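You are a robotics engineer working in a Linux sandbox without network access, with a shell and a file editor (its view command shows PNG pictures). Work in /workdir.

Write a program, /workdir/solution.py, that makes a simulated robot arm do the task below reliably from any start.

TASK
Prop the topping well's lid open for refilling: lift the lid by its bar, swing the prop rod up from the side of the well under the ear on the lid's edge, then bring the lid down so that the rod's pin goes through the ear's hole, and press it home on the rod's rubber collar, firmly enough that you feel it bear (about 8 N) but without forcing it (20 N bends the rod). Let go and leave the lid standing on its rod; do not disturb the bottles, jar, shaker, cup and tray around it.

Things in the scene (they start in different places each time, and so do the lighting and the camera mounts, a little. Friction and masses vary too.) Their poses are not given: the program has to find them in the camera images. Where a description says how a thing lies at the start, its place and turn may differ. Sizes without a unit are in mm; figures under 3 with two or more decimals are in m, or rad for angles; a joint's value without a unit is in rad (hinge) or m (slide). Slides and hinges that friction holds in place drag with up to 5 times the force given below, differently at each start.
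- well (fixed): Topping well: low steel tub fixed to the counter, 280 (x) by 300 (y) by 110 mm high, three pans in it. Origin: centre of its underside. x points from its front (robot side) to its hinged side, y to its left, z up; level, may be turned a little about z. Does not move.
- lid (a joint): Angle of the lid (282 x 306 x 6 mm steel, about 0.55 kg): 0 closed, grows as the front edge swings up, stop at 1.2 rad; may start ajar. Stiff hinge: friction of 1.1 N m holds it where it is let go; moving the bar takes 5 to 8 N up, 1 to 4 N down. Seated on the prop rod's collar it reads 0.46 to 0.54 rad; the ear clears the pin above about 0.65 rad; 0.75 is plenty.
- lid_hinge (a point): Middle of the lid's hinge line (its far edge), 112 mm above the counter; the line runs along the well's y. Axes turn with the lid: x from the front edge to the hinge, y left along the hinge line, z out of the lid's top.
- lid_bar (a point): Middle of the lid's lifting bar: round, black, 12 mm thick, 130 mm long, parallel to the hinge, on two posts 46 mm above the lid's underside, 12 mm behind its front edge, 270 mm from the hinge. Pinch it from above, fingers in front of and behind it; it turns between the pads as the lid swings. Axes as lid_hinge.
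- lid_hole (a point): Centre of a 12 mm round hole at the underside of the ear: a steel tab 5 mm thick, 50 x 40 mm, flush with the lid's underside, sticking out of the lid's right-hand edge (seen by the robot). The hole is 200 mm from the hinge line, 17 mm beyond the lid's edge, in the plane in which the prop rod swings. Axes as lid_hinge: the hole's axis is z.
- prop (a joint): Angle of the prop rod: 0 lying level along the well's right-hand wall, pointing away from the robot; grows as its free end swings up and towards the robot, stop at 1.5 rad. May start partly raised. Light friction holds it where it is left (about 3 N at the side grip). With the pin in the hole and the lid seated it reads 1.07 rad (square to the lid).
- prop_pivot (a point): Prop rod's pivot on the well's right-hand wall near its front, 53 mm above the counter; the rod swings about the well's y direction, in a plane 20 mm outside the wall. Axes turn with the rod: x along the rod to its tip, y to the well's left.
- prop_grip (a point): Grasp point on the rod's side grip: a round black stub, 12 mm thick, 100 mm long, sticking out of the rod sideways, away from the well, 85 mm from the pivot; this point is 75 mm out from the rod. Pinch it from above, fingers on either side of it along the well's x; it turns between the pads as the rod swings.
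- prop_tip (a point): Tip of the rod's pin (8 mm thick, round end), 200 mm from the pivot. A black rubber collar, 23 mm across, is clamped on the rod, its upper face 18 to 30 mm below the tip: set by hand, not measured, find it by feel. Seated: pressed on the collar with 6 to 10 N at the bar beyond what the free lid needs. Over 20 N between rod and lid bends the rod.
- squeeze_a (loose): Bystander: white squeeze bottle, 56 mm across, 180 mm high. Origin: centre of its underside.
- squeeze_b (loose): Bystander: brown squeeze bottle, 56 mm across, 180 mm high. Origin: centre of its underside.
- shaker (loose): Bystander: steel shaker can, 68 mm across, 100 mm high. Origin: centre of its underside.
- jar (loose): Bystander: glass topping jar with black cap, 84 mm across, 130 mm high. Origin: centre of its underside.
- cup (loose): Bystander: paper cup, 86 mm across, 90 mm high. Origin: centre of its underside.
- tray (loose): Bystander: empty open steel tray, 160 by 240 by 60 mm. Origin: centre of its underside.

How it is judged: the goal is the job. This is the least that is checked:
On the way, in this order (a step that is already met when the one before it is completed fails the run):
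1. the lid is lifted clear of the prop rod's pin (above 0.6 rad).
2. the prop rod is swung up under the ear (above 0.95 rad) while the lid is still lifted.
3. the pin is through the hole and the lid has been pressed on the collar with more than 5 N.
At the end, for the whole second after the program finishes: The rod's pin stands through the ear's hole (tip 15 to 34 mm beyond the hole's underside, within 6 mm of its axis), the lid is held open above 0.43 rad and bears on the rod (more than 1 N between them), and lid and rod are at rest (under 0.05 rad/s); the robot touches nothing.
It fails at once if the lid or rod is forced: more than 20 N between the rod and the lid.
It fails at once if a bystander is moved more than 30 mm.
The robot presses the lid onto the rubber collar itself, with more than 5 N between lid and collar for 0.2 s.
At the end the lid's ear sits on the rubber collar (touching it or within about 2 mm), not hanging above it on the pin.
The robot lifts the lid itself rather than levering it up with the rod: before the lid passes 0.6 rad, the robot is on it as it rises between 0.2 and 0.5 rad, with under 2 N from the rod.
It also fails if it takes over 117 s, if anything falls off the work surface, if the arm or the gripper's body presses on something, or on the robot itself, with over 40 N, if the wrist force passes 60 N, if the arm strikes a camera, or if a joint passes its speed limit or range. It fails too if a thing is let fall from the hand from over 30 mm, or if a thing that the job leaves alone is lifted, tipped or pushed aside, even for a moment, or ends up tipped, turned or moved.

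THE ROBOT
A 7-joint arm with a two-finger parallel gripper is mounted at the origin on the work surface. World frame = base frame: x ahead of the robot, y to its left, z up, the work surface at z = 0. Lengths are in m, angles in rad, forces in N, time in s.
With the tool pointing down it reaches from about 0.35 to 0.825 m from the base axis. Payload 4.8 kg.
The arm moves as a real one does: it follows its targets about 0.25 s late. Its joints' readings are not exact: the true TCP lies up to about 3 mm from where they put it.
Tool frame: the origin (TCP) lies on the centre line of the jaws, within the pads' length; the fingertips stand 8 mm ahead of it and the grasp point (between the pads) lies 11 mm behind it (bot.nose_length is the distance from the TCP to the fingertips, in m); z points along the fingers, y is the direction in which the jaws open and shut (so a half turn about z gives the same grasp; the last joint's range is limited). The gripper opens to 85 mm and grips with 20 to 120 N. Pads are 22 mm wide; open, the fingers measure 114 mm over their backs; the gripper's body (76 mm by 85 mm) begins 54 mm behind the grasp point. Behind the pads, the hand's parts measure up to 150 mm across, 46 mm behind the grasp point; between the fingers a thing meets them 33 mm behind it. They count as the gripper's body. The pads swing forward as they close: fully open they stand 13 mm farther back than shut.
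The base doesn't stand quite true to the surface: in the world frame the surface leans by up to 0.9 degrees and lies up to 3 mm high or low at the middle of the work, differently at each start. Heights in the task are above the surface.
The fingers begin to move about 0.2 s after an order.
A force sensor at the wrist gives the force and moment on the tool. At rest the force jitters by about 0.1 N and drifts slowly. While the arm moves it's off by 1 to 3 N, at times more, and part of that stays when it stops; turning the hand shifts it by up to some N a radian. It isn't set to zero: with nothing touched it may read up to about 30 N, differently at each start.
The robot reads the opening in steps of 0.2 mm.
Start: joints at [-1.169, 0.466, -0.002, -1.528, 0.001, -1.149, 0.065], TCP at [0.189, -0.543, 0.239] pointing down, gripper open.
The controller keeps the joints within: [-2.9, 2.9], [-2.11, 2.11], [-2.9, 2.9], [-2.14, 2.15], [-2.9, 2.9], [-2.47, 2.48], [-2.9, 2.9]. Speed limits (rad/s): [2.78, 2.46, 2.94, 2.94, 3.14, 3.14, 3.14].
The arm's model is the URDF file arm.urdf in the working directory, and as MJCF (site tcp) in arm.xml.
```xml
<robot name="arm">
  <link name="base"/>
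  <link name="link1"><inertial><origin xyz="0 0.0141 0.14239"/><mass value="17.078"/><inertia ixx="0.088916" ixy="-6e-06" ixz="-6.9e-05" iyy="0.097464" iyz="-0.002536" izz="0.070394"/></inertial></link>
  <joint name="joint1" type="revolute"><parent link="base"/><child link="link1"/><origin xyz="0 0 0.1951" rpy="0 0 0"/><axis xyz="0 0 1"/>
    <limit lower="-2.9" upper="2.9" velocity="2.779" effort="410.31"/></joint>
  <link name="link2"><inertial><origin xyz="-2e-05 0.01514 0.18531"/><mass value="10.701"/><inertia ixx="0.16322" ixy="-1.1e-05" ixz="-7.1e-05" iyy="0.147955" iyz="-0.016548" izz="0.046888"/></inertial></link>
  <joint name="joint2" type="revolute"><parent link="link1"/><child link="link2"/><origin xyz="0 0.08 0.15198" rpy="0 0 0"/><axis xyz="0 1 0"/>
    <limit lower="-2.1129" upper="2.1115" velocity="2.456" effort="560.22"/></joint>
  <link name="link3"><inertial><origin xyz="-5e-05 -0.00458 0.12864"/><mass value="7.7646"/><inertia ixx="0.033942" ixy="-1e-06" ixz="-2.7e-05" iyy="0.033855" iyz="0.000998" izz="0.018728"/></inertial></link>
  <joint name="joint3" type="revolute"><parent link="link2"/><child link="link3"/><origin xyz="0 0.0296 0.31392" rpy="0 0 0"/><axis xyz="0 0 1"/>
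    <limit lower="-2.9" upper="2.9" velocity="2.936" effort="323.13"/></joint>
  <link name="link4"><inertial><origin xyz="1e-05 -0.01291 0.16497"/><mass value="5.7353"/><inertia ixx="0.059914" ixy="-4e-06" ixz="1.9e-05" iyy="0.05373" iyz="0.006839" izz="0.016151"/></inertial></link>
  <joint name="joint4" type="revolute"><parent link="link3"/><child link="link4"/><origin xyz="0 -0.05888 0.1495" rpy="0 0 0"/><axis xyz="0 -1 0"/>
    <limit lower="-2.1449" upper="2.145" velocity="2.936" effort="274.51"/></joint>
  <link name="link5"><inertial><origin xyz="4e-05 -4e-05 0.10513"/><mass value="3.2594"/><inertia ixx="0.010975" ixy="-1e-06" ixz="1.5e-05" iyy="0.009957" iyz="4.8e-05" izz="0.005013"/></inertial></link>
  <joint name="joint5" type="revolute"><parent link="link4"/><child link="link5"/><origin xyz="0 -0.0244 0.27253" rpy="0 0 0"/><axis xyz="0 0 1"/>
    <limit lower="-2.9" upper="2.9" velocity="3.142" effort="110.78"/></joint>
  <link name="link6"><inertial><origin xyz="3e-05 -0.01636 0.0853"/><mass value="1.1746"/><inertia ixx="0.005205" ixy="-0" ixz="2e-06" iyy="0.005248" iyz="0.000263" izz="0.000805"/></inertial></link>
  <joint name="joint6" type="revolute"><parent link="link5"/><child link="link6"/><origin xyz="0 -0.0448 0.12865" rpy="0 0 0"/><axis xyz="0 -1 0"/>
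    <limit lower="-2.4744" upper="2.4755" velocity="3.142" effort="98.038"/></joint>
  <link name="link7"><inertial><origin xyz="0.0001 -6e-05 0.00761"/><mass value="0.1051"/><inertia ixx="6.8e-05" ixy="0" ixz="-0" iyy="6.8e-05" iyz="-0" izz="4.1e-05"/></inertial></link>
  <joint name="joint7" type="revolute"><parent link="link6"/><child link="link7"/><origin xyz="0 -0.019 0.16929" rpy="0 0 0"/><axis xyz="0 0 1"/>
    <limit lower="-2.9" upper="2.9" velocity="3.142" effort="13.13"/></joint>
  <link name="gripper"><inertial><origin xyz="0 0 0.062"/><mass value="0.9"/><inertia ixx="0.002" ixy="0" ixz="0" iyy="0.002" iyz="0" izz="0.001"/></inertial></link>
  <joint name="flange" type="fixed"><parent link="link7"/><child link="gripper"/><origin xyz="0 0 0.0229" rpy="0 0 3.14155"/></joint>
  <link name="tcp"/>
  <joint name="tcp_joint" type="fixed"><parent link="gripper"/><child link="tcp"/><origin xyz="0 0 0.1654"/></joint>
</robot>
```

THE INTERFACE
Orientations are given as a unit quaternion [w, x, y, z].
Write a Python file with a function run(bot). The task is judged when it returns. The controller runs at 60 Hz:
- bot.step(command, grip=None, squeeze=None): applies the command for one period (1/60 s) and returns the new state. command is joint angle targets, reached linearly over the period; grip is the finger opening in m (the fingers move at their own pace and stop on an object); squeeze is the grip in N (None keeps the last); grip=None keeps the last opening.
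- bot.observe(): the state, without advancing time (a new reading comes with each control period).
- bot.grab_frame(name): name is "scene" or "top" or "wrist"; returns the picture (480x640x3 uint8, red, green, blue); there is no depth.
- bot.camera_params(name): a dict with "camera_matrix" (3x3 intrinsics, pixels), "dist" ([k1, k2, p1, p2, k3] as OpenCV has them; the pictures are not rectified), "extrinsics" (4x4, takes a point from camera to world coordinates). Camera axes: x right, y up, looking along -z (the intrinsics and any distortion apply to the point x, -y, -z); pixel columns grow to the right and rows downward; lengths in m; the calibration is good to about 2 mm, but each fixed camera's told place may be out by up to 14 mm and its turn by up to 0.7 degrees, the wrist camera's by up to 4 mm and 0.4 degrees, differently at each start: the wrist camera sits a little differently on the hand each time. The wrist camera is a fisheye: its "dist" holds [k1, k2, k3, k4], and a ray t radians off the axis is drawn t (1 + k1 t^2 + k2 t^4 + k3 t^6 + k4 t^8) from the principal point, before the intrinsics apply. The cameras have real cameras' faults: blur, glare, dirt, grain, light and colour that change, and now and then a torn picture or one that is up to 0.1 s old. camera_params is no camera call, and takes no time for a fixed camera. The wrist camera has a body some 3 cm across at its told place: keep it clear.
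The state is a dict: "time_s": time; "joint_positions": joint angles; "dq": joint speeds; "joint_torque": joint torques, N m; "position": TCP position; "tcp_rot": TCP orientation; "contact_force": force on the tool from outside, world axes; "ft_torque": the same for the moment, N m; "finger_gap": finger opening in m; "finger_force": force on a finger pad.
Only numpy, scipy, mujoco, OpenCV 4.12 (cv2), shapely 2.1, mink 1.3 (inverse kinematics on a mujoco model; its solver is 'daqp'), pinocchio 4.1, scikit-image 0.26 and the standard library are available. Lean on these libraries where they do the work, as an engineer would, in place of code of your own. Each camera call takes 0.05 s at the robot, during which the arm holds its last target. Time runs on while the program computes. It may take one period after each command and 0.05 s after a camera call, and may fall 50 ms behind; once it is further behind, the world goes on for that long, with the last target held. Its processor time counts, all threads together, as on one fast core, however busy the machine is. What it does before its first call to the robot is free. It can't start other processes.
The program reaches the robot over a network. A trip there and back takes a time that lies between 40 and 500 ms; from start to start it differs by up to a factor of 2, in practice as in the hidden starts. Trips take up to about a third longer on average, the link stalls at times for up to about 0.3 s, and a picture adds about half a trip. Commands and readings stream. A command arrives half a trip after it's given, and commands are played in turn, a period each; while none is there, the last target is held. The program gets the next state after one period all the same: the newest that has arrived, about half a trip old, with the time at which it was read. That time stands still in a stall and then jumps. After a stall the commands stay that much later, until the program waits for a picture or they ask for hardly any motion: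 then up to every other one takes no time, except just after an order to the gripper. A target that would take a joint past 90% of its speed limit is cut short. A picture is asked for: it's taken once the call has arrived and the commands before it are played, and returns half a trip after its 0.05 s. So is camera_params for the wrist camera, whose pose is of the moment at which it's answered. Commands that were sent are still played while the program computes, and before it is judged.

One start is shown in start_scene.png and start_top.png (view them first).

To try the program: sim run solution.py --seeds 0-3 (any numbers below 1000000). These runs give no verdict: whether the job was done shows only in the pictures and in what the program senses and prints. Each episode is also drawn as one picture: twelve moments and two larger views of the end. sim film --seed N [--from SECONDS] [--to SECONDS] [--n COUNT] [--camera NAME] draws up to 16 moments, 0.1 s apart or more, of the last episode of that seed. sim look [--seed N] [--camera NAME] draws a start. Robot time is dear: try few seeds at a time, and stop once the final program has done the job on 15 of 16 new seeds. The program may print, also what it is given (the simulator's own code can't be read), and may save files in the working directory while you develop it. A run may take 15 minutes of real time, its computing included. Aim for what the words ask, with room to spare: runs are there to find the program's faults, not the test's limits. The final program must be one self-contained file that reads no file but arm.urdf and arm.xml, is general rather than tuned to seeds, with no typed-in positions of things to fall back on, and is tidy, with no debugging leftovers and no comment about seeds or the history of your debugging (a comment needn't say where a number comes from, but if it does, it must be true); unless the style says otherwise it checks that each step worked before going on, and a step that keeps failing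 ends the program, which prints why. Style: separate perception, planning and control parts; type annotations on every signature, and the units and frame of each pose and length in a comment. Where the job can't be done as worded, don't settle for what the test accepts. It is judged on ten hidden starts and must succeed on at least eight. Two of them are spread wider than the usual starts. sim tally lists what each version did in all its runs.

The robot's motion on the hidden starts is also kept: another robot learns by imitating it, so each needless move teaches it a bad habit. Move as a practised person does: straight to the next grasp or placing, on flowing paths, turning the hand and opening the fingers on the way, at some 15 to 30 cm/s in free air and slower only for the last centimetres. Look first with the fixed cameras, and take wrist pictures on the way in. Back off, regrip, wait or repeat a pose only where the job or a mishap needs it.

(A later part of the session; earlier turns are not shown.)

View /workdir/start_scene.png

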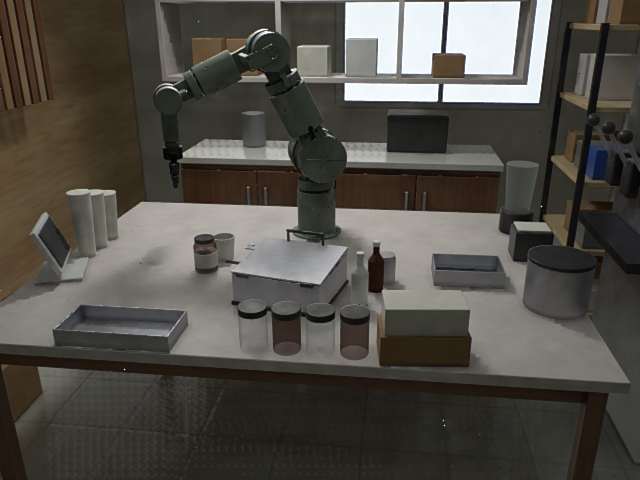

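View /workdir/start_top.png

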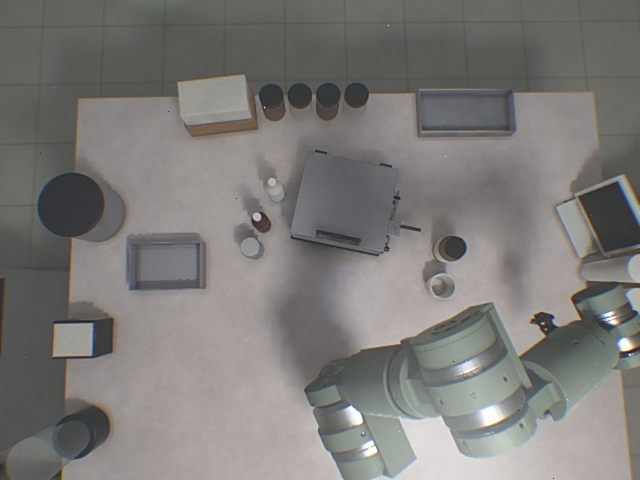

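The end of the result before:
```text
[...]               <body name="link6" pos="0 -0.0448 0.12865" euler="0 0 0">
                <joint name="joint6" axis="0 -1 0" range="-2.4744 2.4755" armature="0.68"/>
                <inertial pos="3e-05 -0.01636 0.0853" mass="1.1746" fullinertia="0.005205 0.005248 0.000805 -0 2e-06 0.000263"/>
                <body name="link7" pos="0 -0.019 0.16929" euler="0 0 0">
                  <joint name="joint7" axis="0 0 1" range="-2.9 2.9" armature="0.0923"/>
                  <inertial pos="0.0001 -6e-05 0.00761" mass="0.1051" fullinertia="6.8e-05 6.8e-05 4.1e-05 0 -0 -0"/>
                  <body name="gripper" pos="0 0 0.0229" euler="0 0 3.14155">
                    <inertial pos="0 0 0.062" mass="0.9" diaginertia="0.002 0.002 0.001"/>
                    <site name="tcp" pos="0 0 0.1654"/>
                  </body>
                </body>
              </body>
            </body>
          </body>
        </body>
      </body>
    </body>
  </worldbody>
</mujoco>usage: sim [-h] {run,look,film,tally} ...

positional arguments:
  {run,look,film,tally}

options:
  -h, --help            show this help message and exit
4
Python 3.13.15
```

```bash
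cd /workdir; sim run --help; sim look --help; sim film --help; sim tally --help; ls pics; for s in 1 2 3 4 5 6; do sim look --seed $s --camera top; done; sim look --seed 1 --camera wrist; ls pics
```

```text
usage: sim run [-h] [--seeds SEEDS] [--film] program

positional arguments:
  program

options:
  -h, --help     show this help message and exit
  --seeds SEEDS
  --film
usage: sim look [-h] [--seed SEED] [--camera CAMERA]

options:
  -h, --help       show this help message and exit
  --seed SEED
  --camera CAMERA
usage: sim film [-h] [--seed SEED] [--from START] [--to STOP] [--n N]
                [--camera CAMERA]

options:
  -h, --help       show this help message and exit
  --seed SEED
  --from START
  --to STOP
  --n N
  --camera CAMERA
usage: sim tally [-h] [program]

positional arguments:
  program

options:
  -h, --help  show this help message and exit
picture: /workdir/pics/look_1.png
picture: /workdir/pics/look_2.png
picture: /workdir/pics/look_3.png
picture: /workdir/pics/look_4.png
picture: /workdir/pics/look_5.png
picture: /workdir/pics/look_6.png
picture: /workdir/pics/look_7.png
look_1.png
look_2.png
look_3.png
look_4.png
look_5.png
look_6.png
look_7.png
```

```bash
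cd /workdir; python -c "
import cv2,numpy as np
im=[cv2.imread(f'pics/look_{i}.png') for i in range(1,7)]
print(im[0].shape)
cv2.imwrite('m.png',np.vstack([np.hstack(im[:3]),np.hstack(im[3:])]))"
```

View /workdir/m.png

View /workdir/pics/look_7.png

```text
(480, 640, 3)
```

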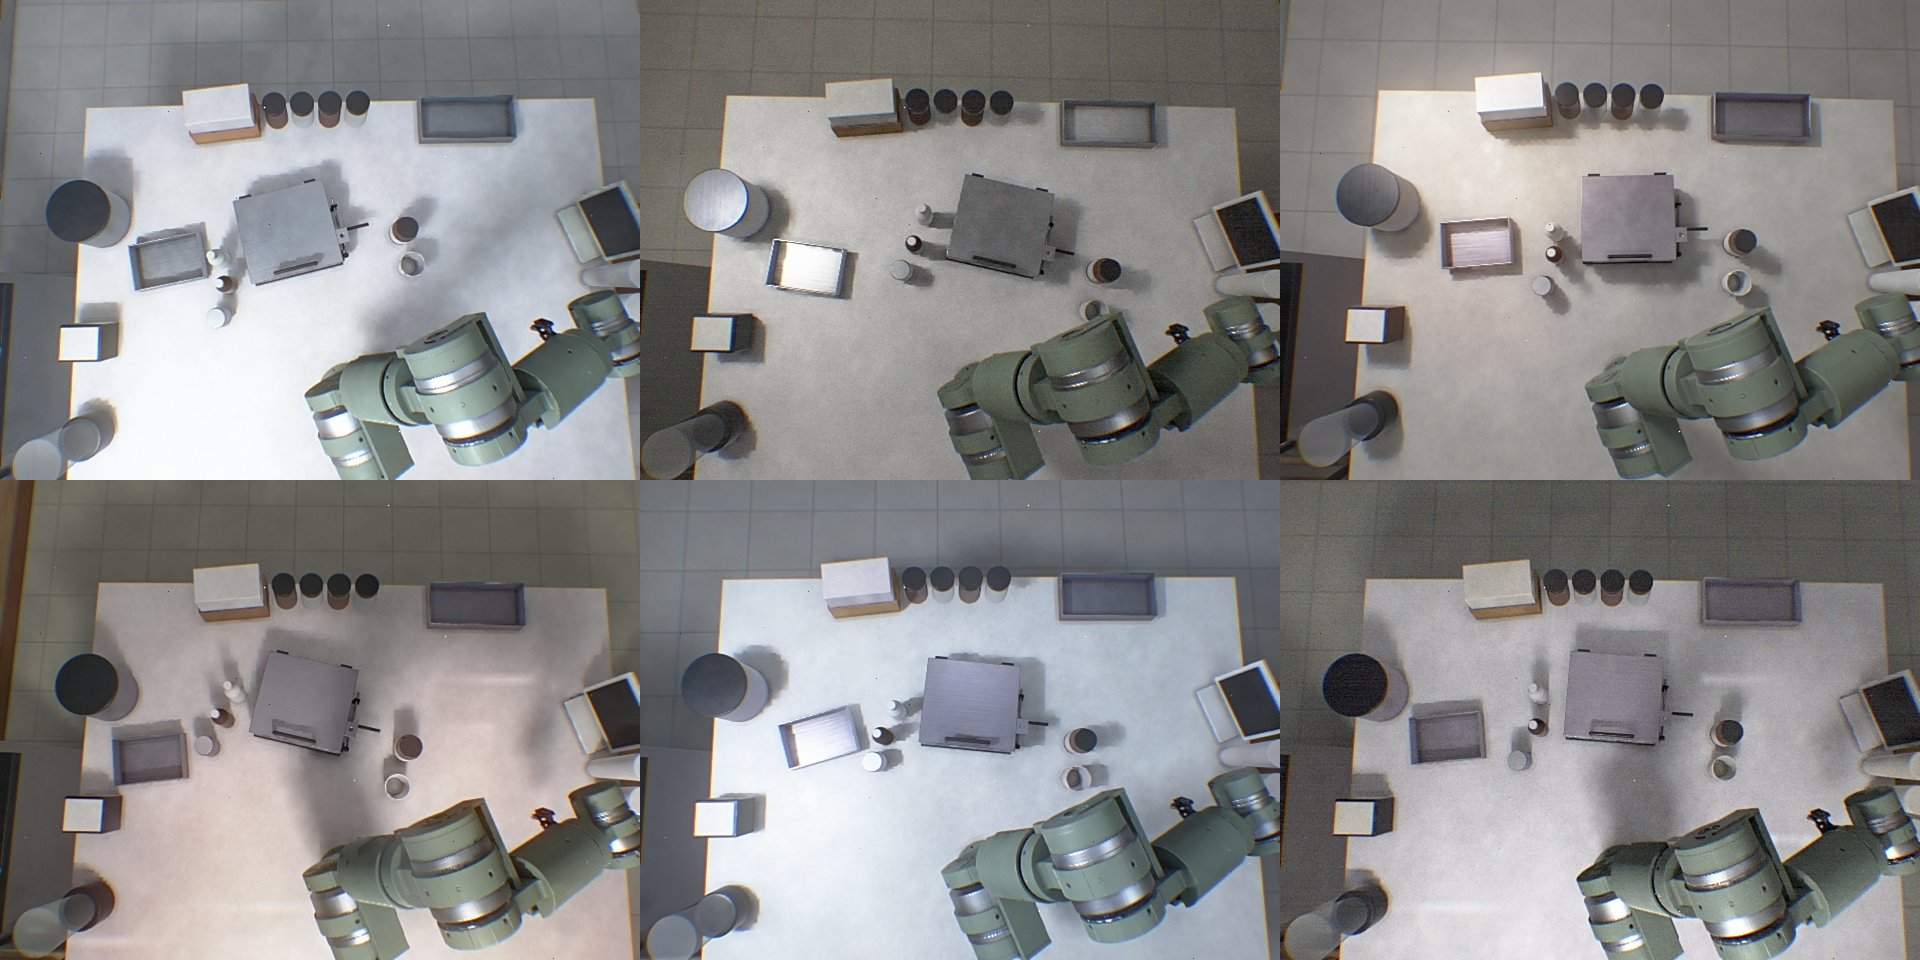

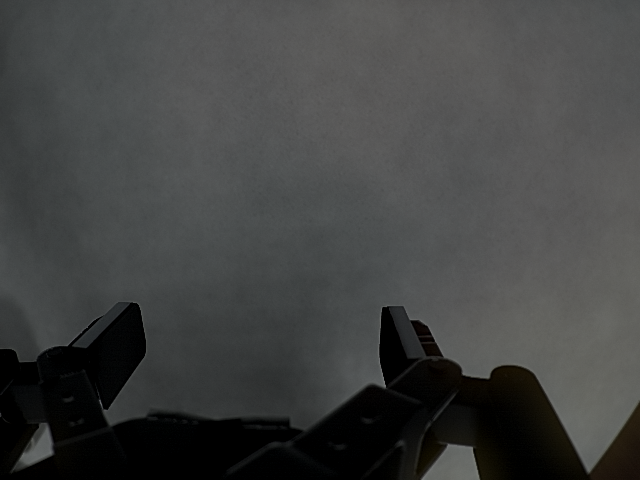

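```bash
cd /workdir; mkdir -p d; cat > probe.py <<'E'
import numpy as np, pickle, time, os, glob
def run(bot):
    s=bot.observe(); print(s); print([a for a in dir(bot) if not a.startswith('_')], bot.nose_length)
    out={'s':s}
    for n in ['top','scene','wrist']:
        t=bot.observe()['time_s']
        out[n]=bot.grab_frame(n); t1=bot.observe()['time_s']; out[n+'_p']=bot.camera_params(n); print(n,t,t1,bot.observe()['time_s'],out[n+'_p'])
    k=len(glob.glob('d/p*.pkl'))
    pickle.dump(out,open(f'd/p{k}_{os.getpid()}.pkl','wb'))
E
sim run probe.py --seeds 0-1; ls d
```

```text
seed 0: ran (2.88 s)
  peaks (forces smoothed over 0.04 s; joint_speed as a share of its limit): {'wrist_N': 0.05, 'joint_speed': 0.0}
  printed:
    {'time_s': 0.0, 'joint_positions': array([-1.16859637e+00,  4.66217547e-01, -1.52362027e-03, -1.52819276e+00,
            8.62218681e-04, -1.14870594e+00,  6.46028172e-02]), 'dq': array([-2.33846622e-03, -9.35284457e-04, -1.87125419e-03,  5.23156017e-05,
            9.96474387e-04,  3.39981025e-03,  3.60845983e-04]), 'joint_torque': array([-3.94034939e-01, -7.33820634e+01, -4.63958114e+00,  3.82554970e+01,
           -1.23282847e+00,  3.12157022e-02,  4.92189850e-03]), 'position': array([ 0.18938373, -0.54241443,  0.23859456]), 'tcp_rot': array([-4.42926770e-04,  8.15364004e-01, -5.78948149e-01, -6.21511798e-04]), 'contact_force': array([  4.0547099 ,   7.85679819, -13.16419654]), 'ft_torque': array([ 0.25866121, -0.01362887,  0.06866039]), 'finger_force': 0.0, 'finger_gap': 0.08535999999999999}
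    ['Unreachable', 'camera_params', 'grab_frame', 'nose_length', 'observe', 'step'] 0.008
    top 0.0 0.2667 0.2667 {'camera_matrix': array([[432.27,   0.  , 321.58],
           [  0.  , 431.83, 240.52],
           [  0.  ,   0.  ,   1.  ]]), 'dist': array([-5.334e-02,  6.130e-02,  9.000e-05,  2.300e-04, -2.032e-02]), 'extrinsics': array([[-0.01302509,  0.99299985, -0.11739522,  0.3544253 ],
           [-0.99988609, -0.01383006, -0.00604485,  0.06671305],
           [-0.00762612,  0.11730312,  0.99306688,  1.49545627],
           [ 0.        ,  0.        ,  0.        ,  1.        ]])}
    scene 0.2667 0.7167 0.7167 {'camera_matrix': array([[590. ,   0. , 324.4],
           [  0. , 590. , 246.8],
           [  0. ,   0. ,   1. ]]), 'dist': array([0., 0., 0., 0., 0.]), 'extrinsics': array([[-0.12777892, -0.35910141,  0.92450999,  2.38923265],
           [ 0.99158077, -0.06597194,  0.1114239 ,  0.32650532],
           [ 0.02097924,  0.93096395,  0.36450787,  0.88538802],
           [ 0.        ,  0.        ,  0.        ,  1.        ]])}
    wrist 0.7167 1.1667 1.4667 {'camera_matrix': array([[419.3,   0. , 319.5],
           [  0. , 419. , 239.5],
           [  0. ,   0. ,   1. ]]), 'dist': array([-0.012,  0.   ,  0.   ,  0.   ]), 'extrinsics': array([[-9.44342669e-01,  3.17737143e-01,  8.52058232e-02,
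             1.93178992e-01],
           [-3.28963344e-01, -9.11953044e-01, -2.45203516e-01,
            -6.11331202e-01],
           [-2.06554686e-04, -2.59585735e-01,  9.65720044e-01,
             3.72609446e-01],
           [ 0.00000000e+00,  0.00000000e+00,  0.00000000e+00,
             1.00000000e+00]])}
seed 1: ran (2.6 s)
  peaks (forces smoothed over 0.04 s; joint_speed as a share of its limit): {'wrist_N': 0.04, 'joint_speed': 0.0}
  printed:
    {'time_s': 0.0, 'joint_positions': array([-1.16861142e+00,  4.66222096e-01, -1.53322367e-03, -1.52819325e+00,
            8.60384716e-04, -1.14870014e+00,  6.45990947e-02]), 'dq': array([-0.00196383, -0.00018437,  0.00248818,  0.00199452,  0.00176441,
            0.00176181,  0.00075014]), 'joint_torque': array([ 7.94738298e-01, -7.36564783e+01, -4.20672312e+00,  2.73686119e+01,
           -1.18073983e+00,  2.08740905e-02,  4.81612610e-03]), 'position': array([ 0.1893701 , -0.54241972,  0.23859252]), 'tcp_rot': array([-4.40180058e-04,  8.15358459e-01, -5.78955958e-01, -6.22750952e-04]), 'contact_force': array([ 1.18759107, -7.44473643, -3.39334174]), 'ft_torque': array([ 0.02405993, -0.01557018,  0.01785315]), 'finger_force': 0.0, 'finger_gap': 0.08535999999999999}
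    ['Unreachable', 'camera_params', 'grab_frame', 'nose_length', 'observe', 'step'] 0.008
    top 0.0 0.2667 0.2667 {'camera_matrix': array([[432.27,   0.  , 321.58],
           [  0.  , 431.83, 240.52],
           [  0.  ,   0.  ,   1.  ]]), 'dist': array([-5.334e-02,  6.130e-02,  9.000e-05,  2.300e-04, -2.032e-02]), 'extrinsics': array([[-0.02019905,  0.99344281, -0.11253166,  0.34449899],
           [-0.99977137, -0.02085989, -0.00469805,  0.0937134 ],
           [-0.00701464,  0.11241103,  0.99363703,  1.51019925],
           [ 0.        ,  0.        ,  0.        ,  1.        ]])}
    scene 0.2667 0.5833 0.5833 {'camera_matrix': array([[590. ,   0. , 324.4],
           [  0. , 590. , 246.8],
           [  0. ,   0. ,   1. ]]), 'dist': array([0., 0., 0., 0., 0.]), 'extrinsics': array([[-0.11889942, -0.34130619,  0.93240174,  2.40589548],
           [ 0.99284387, -0.05139959,  0.10779212,  0.31323526],
           [ 0.01113495,  0.93854577,  0.34497514,  0.81282403],
           [ 0.        ,  0.        ,  0.        ,  1.        ]])}
    wrist 0.5833 0.925 1.2 {'camera_matrix': array([[419.3,   0. , 319.5],
           [  0. , 419. , 239.5],
           [  0. ,   0. ,   1. ]]), 'dist': array([-0.012,  0.   ,  0.   ,  0.   ]), 'extrinsics': array([[-9.44349886e-01,  3.17715838e-01,  8.52052793e-02,
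             1.93166578e-01],
           [-3.28942629e-01, -9.11960391e-01, -2.45203980e-01,
            -6.11335546e-01],
           [-2.01348323e-04, -2.59585999e-01,  9.65719974e-01,
             3.72610092e-01],
           [ 0.00000000e+00,  0.00000000e+00,  0.00000000e+00,
             1.00000000e+00]])}
2 run
p0_1363.pkl
p1_1362.pkl
```

```bash
cd /workdir; python -c "
import cv2,numpy as np,pickle,glob
o=[]
for f in sorted(glob.glob('d/p*.pkl')):
    d=pickle.load(open(f,'rb'))
    print(d['top_p']['extrinsics'][:3,3])
    a=cv2.resize(d['top'][130:300,220:450,::-1],None,fx=4,fy=4,interpolation=cv2.INTER_CUBIC)
    b=cv2.resize(d['scene'][180:350,190:420,::-1],None,fx=4,fy=4,interpolation=cv2.INTER_CUBIC)
    o.append(np.hstack([a,b]))
cv2.imwrite('m.png',np.vstack(o))"
```

View /workdir/m.png

```text
[0.34449899 0.0937134  1.51019925]
[0.3544253  0.06671305 1.49545627]
```

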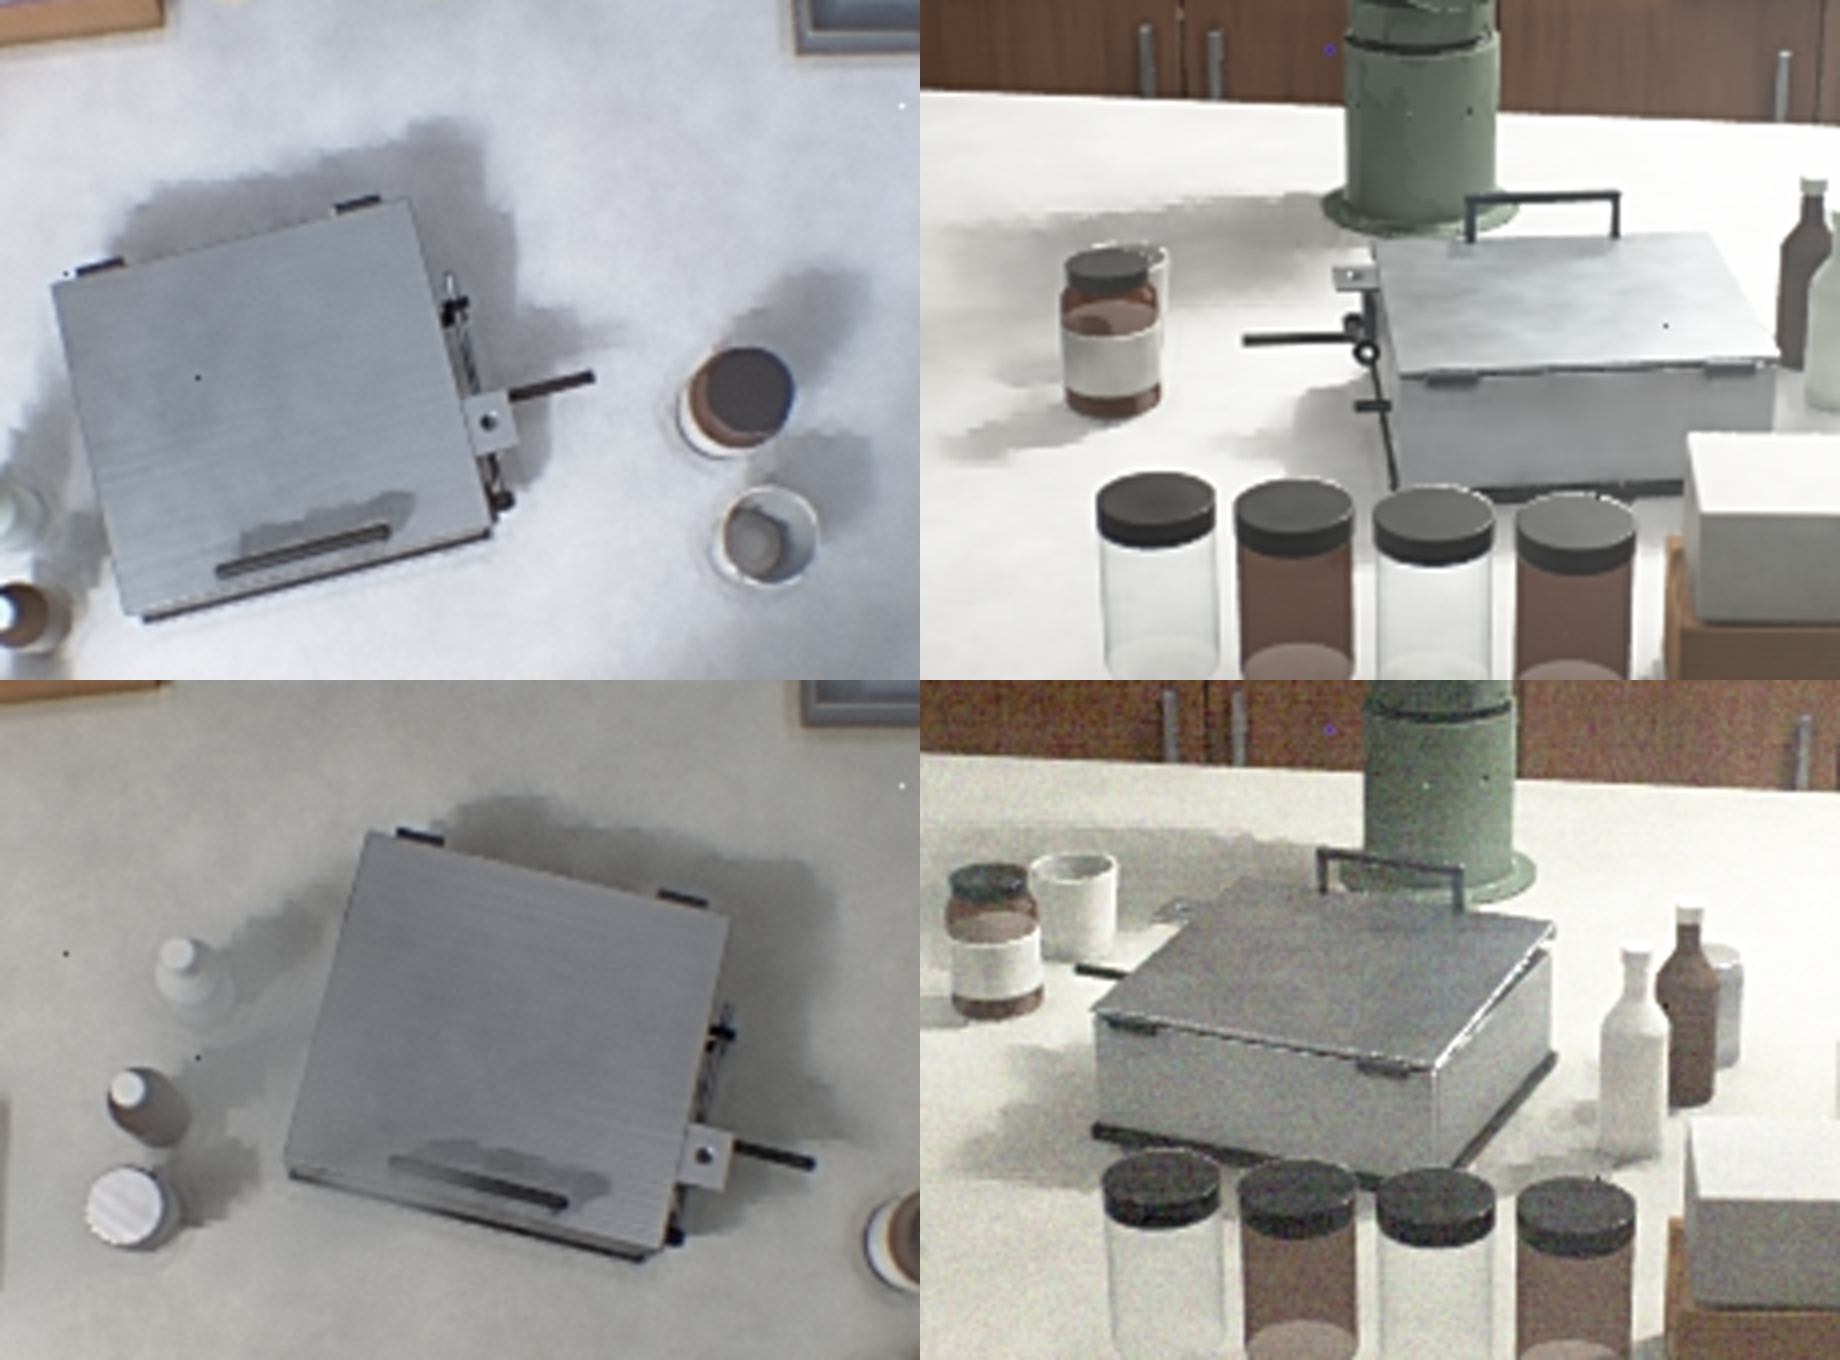

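```bash
cd /workdir; cat > t1.py <<'E'
import cv2,numpy as np,pickle,glob
from scipy.spatial.transform import Rotation as R
for f,c in zip(sorted(glob.glob('d/p*.pkl')),[[(52,283),(408,198),(490,525),(125,615)],[(368,831-680),(729,916-680),(662,1245-680),(286,1162-680)]]):
    d=pickle.load(open(f,'rb')); p=d['top_p']
    uv=(np.array(c)+.5)/4-.5+(220,130)
    n=cv2.undistortPoints(uv[:,None],p['camera_matrix'],p['dist'])[:,0]
    r=np.c_[n[:,0],-n[:,1],-np.ones(4)]@p['extrinsics'][:3,:3].T; o=p['extrinsics'][:3,3]
    P=o+r*((0.12-o[2])/r[:,2])[:,None]; print(P,P.mean(0),np.arctan2(*(P[0]+P[1]-P[2]-P[3])[1::-1]))
    s=d['s'];T=np.eye(4);T[:3,:3]=R.from_quat(s['tcp_rot'],scalar_first=True).as_matrix();T[:3,3]=s['position']
    print(np.linalg.inv(T)@d['wrist_p']['extrinsics'])
E
python t1.py
```

```text
[[0.64090057 0.38976095 0.12      ]
 [0.70558123 0.09603059 0.12      ]
 [0.43455873 0.03549855 0.12      ]
 [0.36813543 0.33005307 0.12      ]] [0.53729399 0.21283579 0.12      ] 0.21761412901110522
[[-7.16644442e-04  9.66114586e-01  2.58112561e-01  6.61112971e-02]
 [ 9.99999722e-01  6.39261021e-04  3.83727342e-04  1.91321409e-02]
 [ 2.05723283e-04  2.58112764e-01 -9.66114775e-01 -1.34118504e-01]
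 [ 0.00000000e+00  0.00000000e+00  0.00000000e+00  1.00000000e+00]]
[[ 0.75894909  0.10455346  0.12      ]
 [ 0.68356852 -0.18834169  0.12      ]
 [ 0.41697672 -0.1255906   0.12      ]
 [ 0.48741788  0.17289425  0.12      ]] [ 0.58672805 -0.00912114  0.12      ] -0.238955104986486
[[-7.13859589e-04  9.66114958e-01  2.58111174e-01  6.61112727e-02]
 [ 9.99999724e-01  6.36758372e-04  3.82306593e-04  1.91340768e-02]
 [ 2.04997667e-04  2.58111376e-01 -9.66115146e-01 -1.34116002e-01]
 [ 0.00000000e+00  0.00000000e+00  0.00000000e+00  1.00000000e+00]]
```

```bash
cd /workdir; cat > survey.py <<'E'
import numpy as np, pickle, mujoco, time
from scipy.spatial.transform import Rotation as R
m=mujoco.MjModel.from_xml_path('arm.xml'); d=mujoco.MjData(m)
def fk(q):
    d.qpos[:]=q; mujoco.mj_kinematics(m,d); mujoco.mj_comPos(m,d); return d.site_xpos[0].copy(), d.site_xmat[0].reshape(3,3).copy()
def ik(q,p,Rm):
    q=q.copy()
    for i in range(4):
        a,b=fk(q); J=np.zeros((6,7)); mujoco.mj_jacSite(m,d,J[:3],J[3:],0)
        e=np.r_[p-a,R.from_matrix(Rm@b.T).as_rotvec()]
        q+=J.T@np.linalg.solve(J@J.T+1e-6*np.eye(6),e)
    return q
def run(bot):
    q=bot.observe()['joint_positions'].copy()
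    c=np.array([0.537,0.213,0]); W=R.from_euler('z',0.218).as_matrix()
    B=np.array([[0,-1,0],[-1,0,0],[0,0,-1.]])
    out=[]; log=[]
    def go(p,Rm,T):
        nonlocal q
        p0,R0=fk(q); rv=R.from_matrix(Rm@R0.T).as_rotvec(); n=int(T*60)
        for i in range(1,n+50):
            s=min(1,i/n); s=s**3*(10-15*s+6*s*s)
            q=ik(q,p0+s*(p-p0),R.from_rotvec(s*rv).as_matrix()@R0); log.append((q.copy(),bot.step(q)))
    for p,rx,ry,T in [((-0.06,-0.24,0.30),0,0,3),((-0.10,-0.10,0.30),0,0,1),((-0.128,0,0.25),0,0,1),((-0.04,-0.245,0.22),0,0,1.5),((-0.04,-0.28,0.22),0.6,0,1.2),((-0.2,-0.2,0.2),0.3,-0.5,1.5),((0.05,-0.18,0.2),0.2,0,1.5)]:
        go(c+W@np.array(p),W@R.from_euler('xy',[rx,ry]).as_matrix()@B,T)
        out.append(dict(img=bot.grab_frame('wrist'),p=bot.camera_params('wrist'),s=bot.observe())); print(q.round(2))
    pickle.dump((out,log),open('d/survey1.pkl','wb'))
E
sim run survey.py --seeds 1; python -c "
import cv2,numpy as np,pickle
o,l=pickle.load(open('d/survey1.pkl','rb'))
im=[x['img'][:,:,::-1] for x in o]; im+=[im[0]*0]*2
cv2.imwrite('m.png',np.vstack([np.hstack(im[i:i+3]) for i in (0,3,6)]))"
```

View /workdir/m.png

```text
seed 1: ran (22.18 s)
  peaks (forces smoothed over 0.04 s; joint_speed as a share of its limit): {'wrist_N': 2.18, 'joint_speed': 0.55}
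  printed:
    [-0.24  0.26  0.31 -1.65 -0.08 -1.24  1.44]
    [-0.04  0.12  0.36 -1.83 -0.05 -1.2   1.69]
    [ 0.13  0.12  0.43 -1.97 -0.06 -1.06  1.94]
    [-0.24  0.37  0.33 -1.72 -0.13 -1.07  1.48]
    [-0.67  0.62  0.48 -1.42  0.26 -1.44  1.05]
    [-0.76  0.02  0.25 -2.31  0.8  -0.81  0.2 ]
    [-0.34  0.54  0.54 -1.52 -0.08 -1.16  1.53]
seed 1 drawn, picture: /workdir/pics/film_3_1.png
1 run
```

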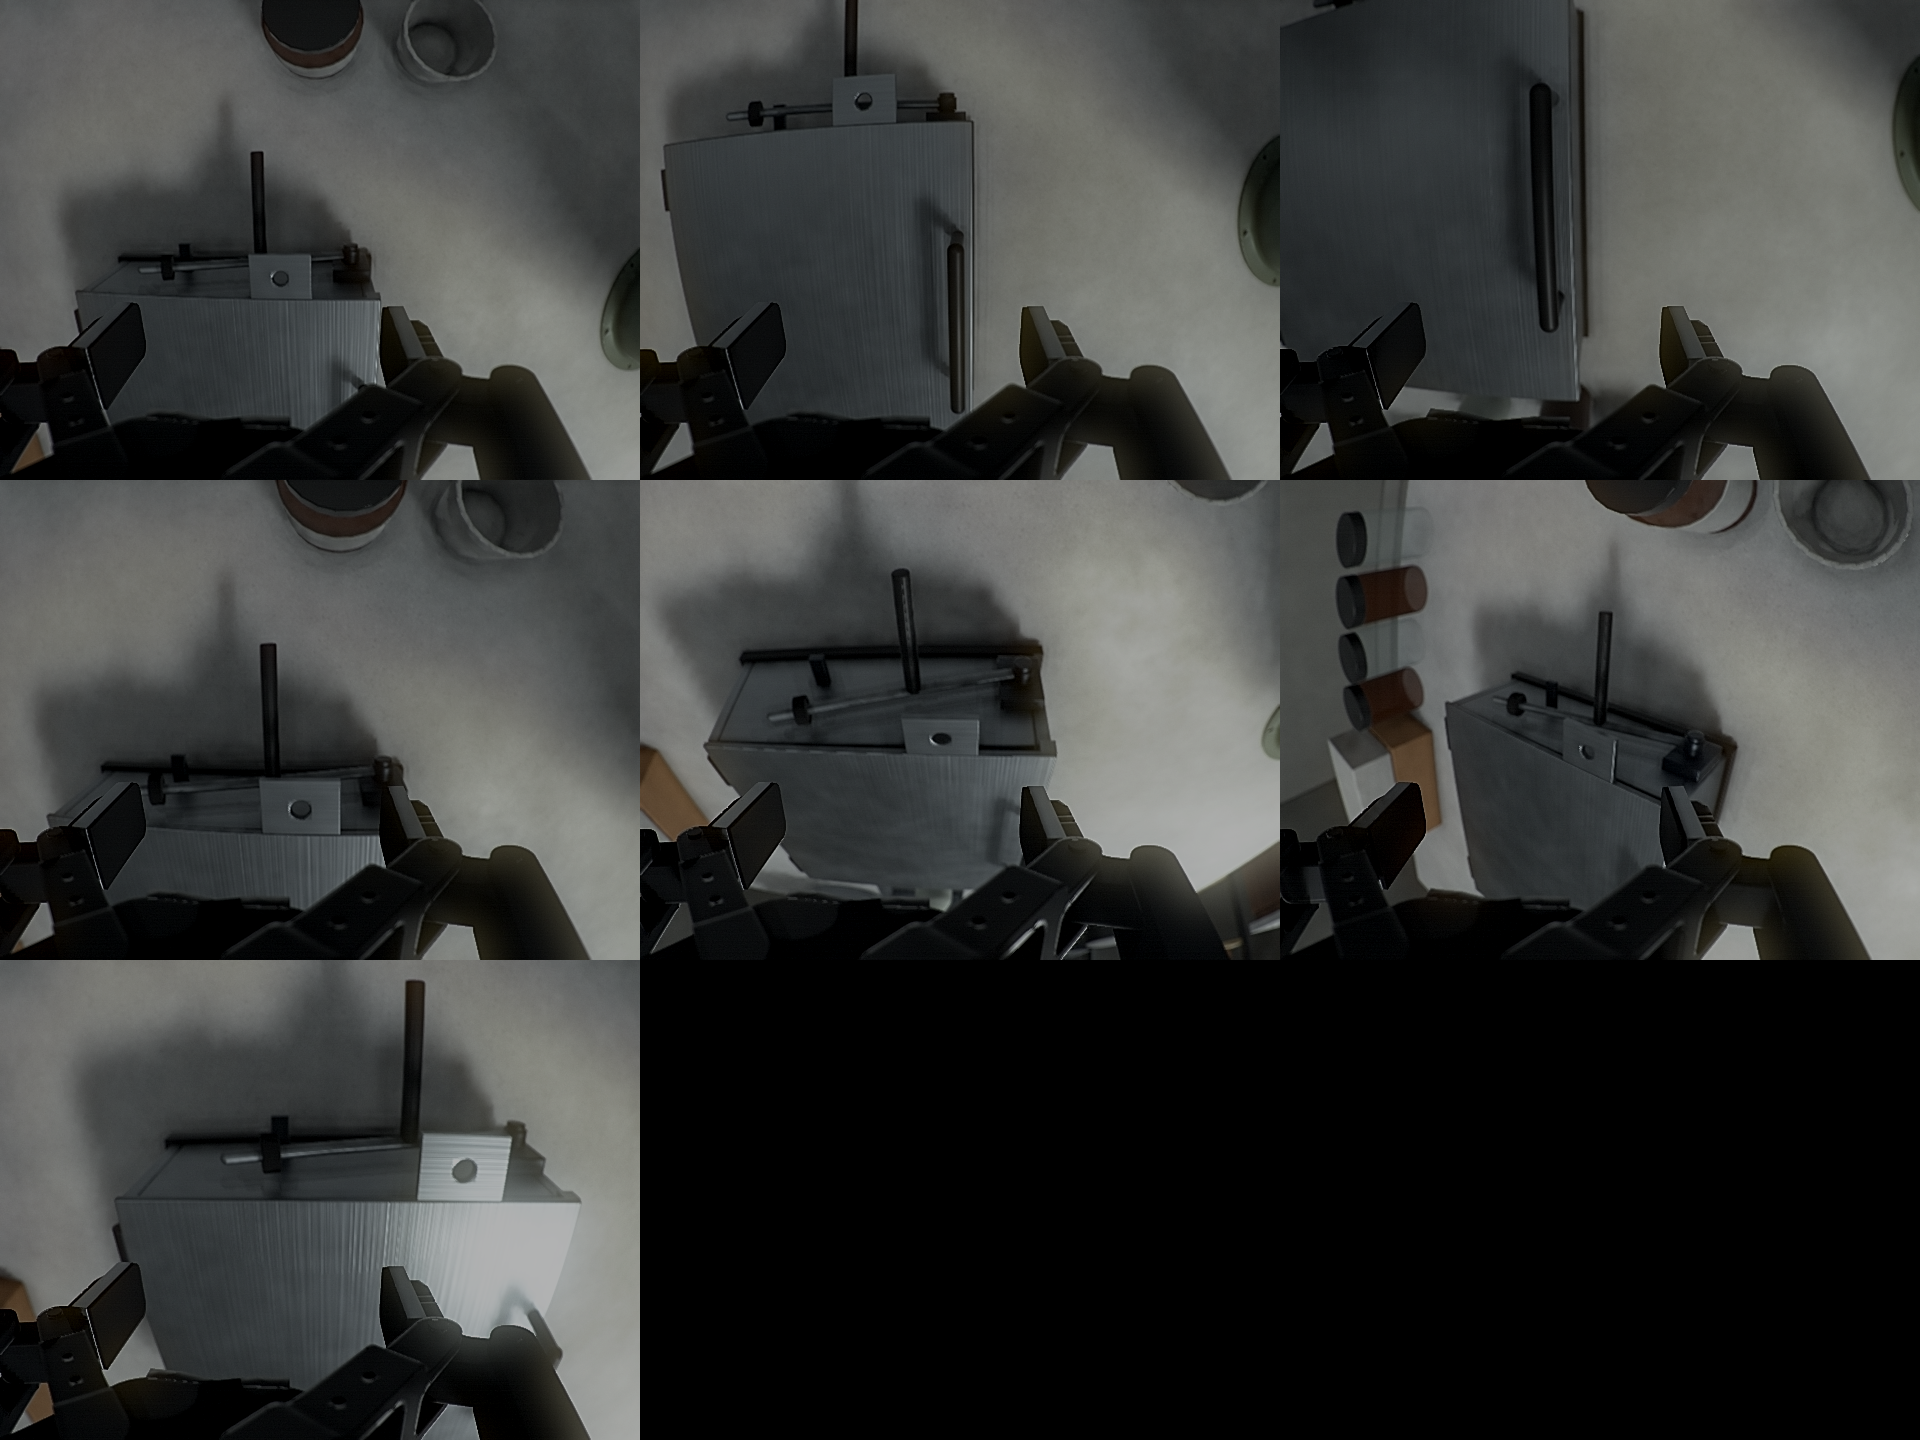

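```bash
cd /workdir; python -c "import matplotlib; print(matplotlib.__version__)"; cat > t2.py <<'E'
import cv2,numpy as np,pickle
from survey import fk
o,l=pickle.load(open('d/survey1.pkl','rb'))
for i in list(range(150,345,5)):
    q,s=l[i]; print(i,round(s['time_s'],3),(fk(q)[0]*1000).round(1),((s['position']-fk(q)[0])*1000).round(2),s['contact_force'].round(2))
for x in o: print(x['s']['contact_force'].round(2))
g=lambda im:(255*(im[:,:,::-1]/140.).clip(0,1)**.7).astype('u1')
a=cv2.resize(g(o[4]['img'][70:300,50:450]),None,fx=4,fy=4,interpolation=cv2.INTER_CUBIC)
b=cv2.resize(g(o[1]['img'][30:260,0:400]),None,fx=4,fy=4,interpolation=cv2.INTER_CUBIC)
cv2.imwrite('m.png',np.vstack([a,b]))
E
python t2.py
```

View /workdir/m.png

```text
150 2.392 [519.3 -50.7 298. ] [-67.41 -94.68 -11.44] [ 1.7  -6.81 -2.15]
155 2.492 [523.8 -44.1 298.8] [-55.81 -77.69  -8.3 ] [ 1.76 -6.54 -3.28]
160 2.583 [526.9 -39.4 299.4] [-46.28 -62.85  -6.76] [ 1.49 -6.13 -3.45]
165 2.667 [528.9 -36.4 299.7] [-38.2  -50.16  -5.79] [ 1.27 -6.98 -1.96]
170 2.708 [529.9 -34.9 299.9] [-34.7  -44.66  -5.38] [ 1.41 -8.69 -2.88]
175 2.767 [530.3 -34.4 300. ] [-29.28 -36.27  -4.63] [ 0.5  -7.16 -2.76]
180 2.908 [530.3 -34.3 300. ] [-18.18 -19.21  -2.75] [ 0.78 -7.55 -3.7 ]
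185 2.992 [530.3 -34.3 300. ] [-12.65 -12.66  -1.24] [ 0.31 -7.53 -3.55]
190 3.083 [530.3 -34.3 300. ] [-6.97 -7.34 -0.19] [ 1.14 -7.51 -3.84]
195 3.15 [530.3 -34.3 300. ] [-4.28 -4.74 -0.24] [ 1.45 -7.25 -2.99]
200 3.25 [530.3 -34.3 300. ] [-2.3  -2.58 -0.83] [ 1.47 -7.09 -3.87]
205 3.333 [530.3 -34.3 300. ] [-1.56 -1.69 -0.95] [ 0.8  -7.52 -3.73]
210 3.417 [530.3 -34.3 300. ] [-1.03 -1.16 -0.55] [ 1.3  -7.28 -3.07]
215 3.5 [530.3 -34.3 300. ] [-0.6  -0.79 -0.16] [ 0.92 -7.3  -3.53]
220 3.575 [530.3 -34.3 300. ] [-0.36 -0.55  0.07] [ 1.19 -7.63 -3.57]
225 3.667 [530.3 -34.3 300. ] [-0.2  -0.35  0.22] [ 0.9  -7.32 -3.6 ]
230 4.325 [530.3 -34.3 300. ] [-0.02 -0.05 -0.31] [ 0.91 -7.52 -3.6 ]
235 4.408 [529.4 -32.6 300. ] [ 0.88 -1.7  -0.31] [ 0.84 -7.56 -3.28]
240 4.492 [526.3 -26.9 300. ] [ 3.97 -7.42 -0.31] [ 0.92 -7.32 -3.62]
245 4.583 [520.5 -16.1 300. ] [  9.79 -18.15  -0.31] [ 0.96 -7.36 -3.36]
250 4.675 [512.2  -0.8 300. ] [ 18.1  -33.49  -0.31] [ 0.84 -7.65 -3.68]
255 4.742 [502.1  17.8 300. ] [ 28.19 -51.8   -0.31] [ 1.33 -7.77 -3.46]
260 4.833 [491.3  37.7 300. ] [ 39.1  -69.96  -0.31] [ 1.01 -7.86 -3.28]
265 4.917 [481.   56.7 300. ] [ 48.75 -84.91  -0.14] [ 1.49 -7.81 -3.64]
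270 4.992 [472.3  72.9 300. ] [ 53.12 -95.2   -0.78] [ 0.57 -8.58 -2.73]
275 5.075 [466.   84.6 300. ] [ 52.97 -97.13  -1.39] [ 0.8  -8.07 -3.61]
280 5.167 [462.3  91.3 300. ] [ 47.06 -87.07  -0.82] [ 0.79 -8.42 -3.34]
285 5.242 [461.1  93.6 300. ] [ 40.28 -74.01   0.66] [ 1.51 -6.6  -4.54]
290 5.342 [461.   93.7 300. ] [ 29.47 -52.72   2.34] [ 0.25 -8.25 -3.48]
295 5.408 [461.   93.7 300. ] [ 22.3  -39.27   2.92] [ 0.13 -7.75 -4.76]
300 5.508 [461.   93.7 300. ] [ 12.95 -22.49   3.3 ] [ 0.89 -7.12 -3.09]
305 5.583 [461.   93.7 300. ] [  7.91 -13.27   3.22] [ 1.2  -6.58 -3.52]
310 5.658 [461.   93.7 300. ] [ 4.6  -7.4   2.63] [ 1.   -7.1  -3.45]
315 5.758 [461.   93.7 300. ] [ 2.32 -3.87  1.26] [ 0.7  -7.13 -3.82]
320 5.808 [461.   93.7 300. ] [ 1.72 -3.06  0.74] [ 0.72 -7.65 -3.57]
325 5.908 [461.   93.7 300. ] [ 0.99 -2.09  0.1 ] [ 0.75 -7.23 -3.67]
330 5.992 [461.   93.7 300. ] [ 0.63 -1.52 -0.21] [ 0.36 -7.7  -3.41]
335 6.075 [461.   93.7 300. ] [ 0.38 -1.06 -0.41] [ 1.04 -7.74 -3.08]
340 6.817 [460.9  93.8 299.9] [ 0.09 -0.11  0.25] [ 1.03 -7.5  -3.55]
[ 0.95 -7.39 -3.61]
[ 1.03 -7.5  -3.29]
[ 0.79 -7.59 -3.26]
[ 0.99 -7.58 -3.41]
[ 1.14 -7.97 -5.06]
[ 0.18 -7.79 -3.81]
[ 1.14 -7.98 -3.97]
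Traceback (most recent call last):
  File "<string>", line 1, in <module>
    import matplotlib; print(matplotlib.__version__)
    ^^^^^^^^^^^^^^^^^
ModuleNotFoundError: No module named 'matplotlib'
```

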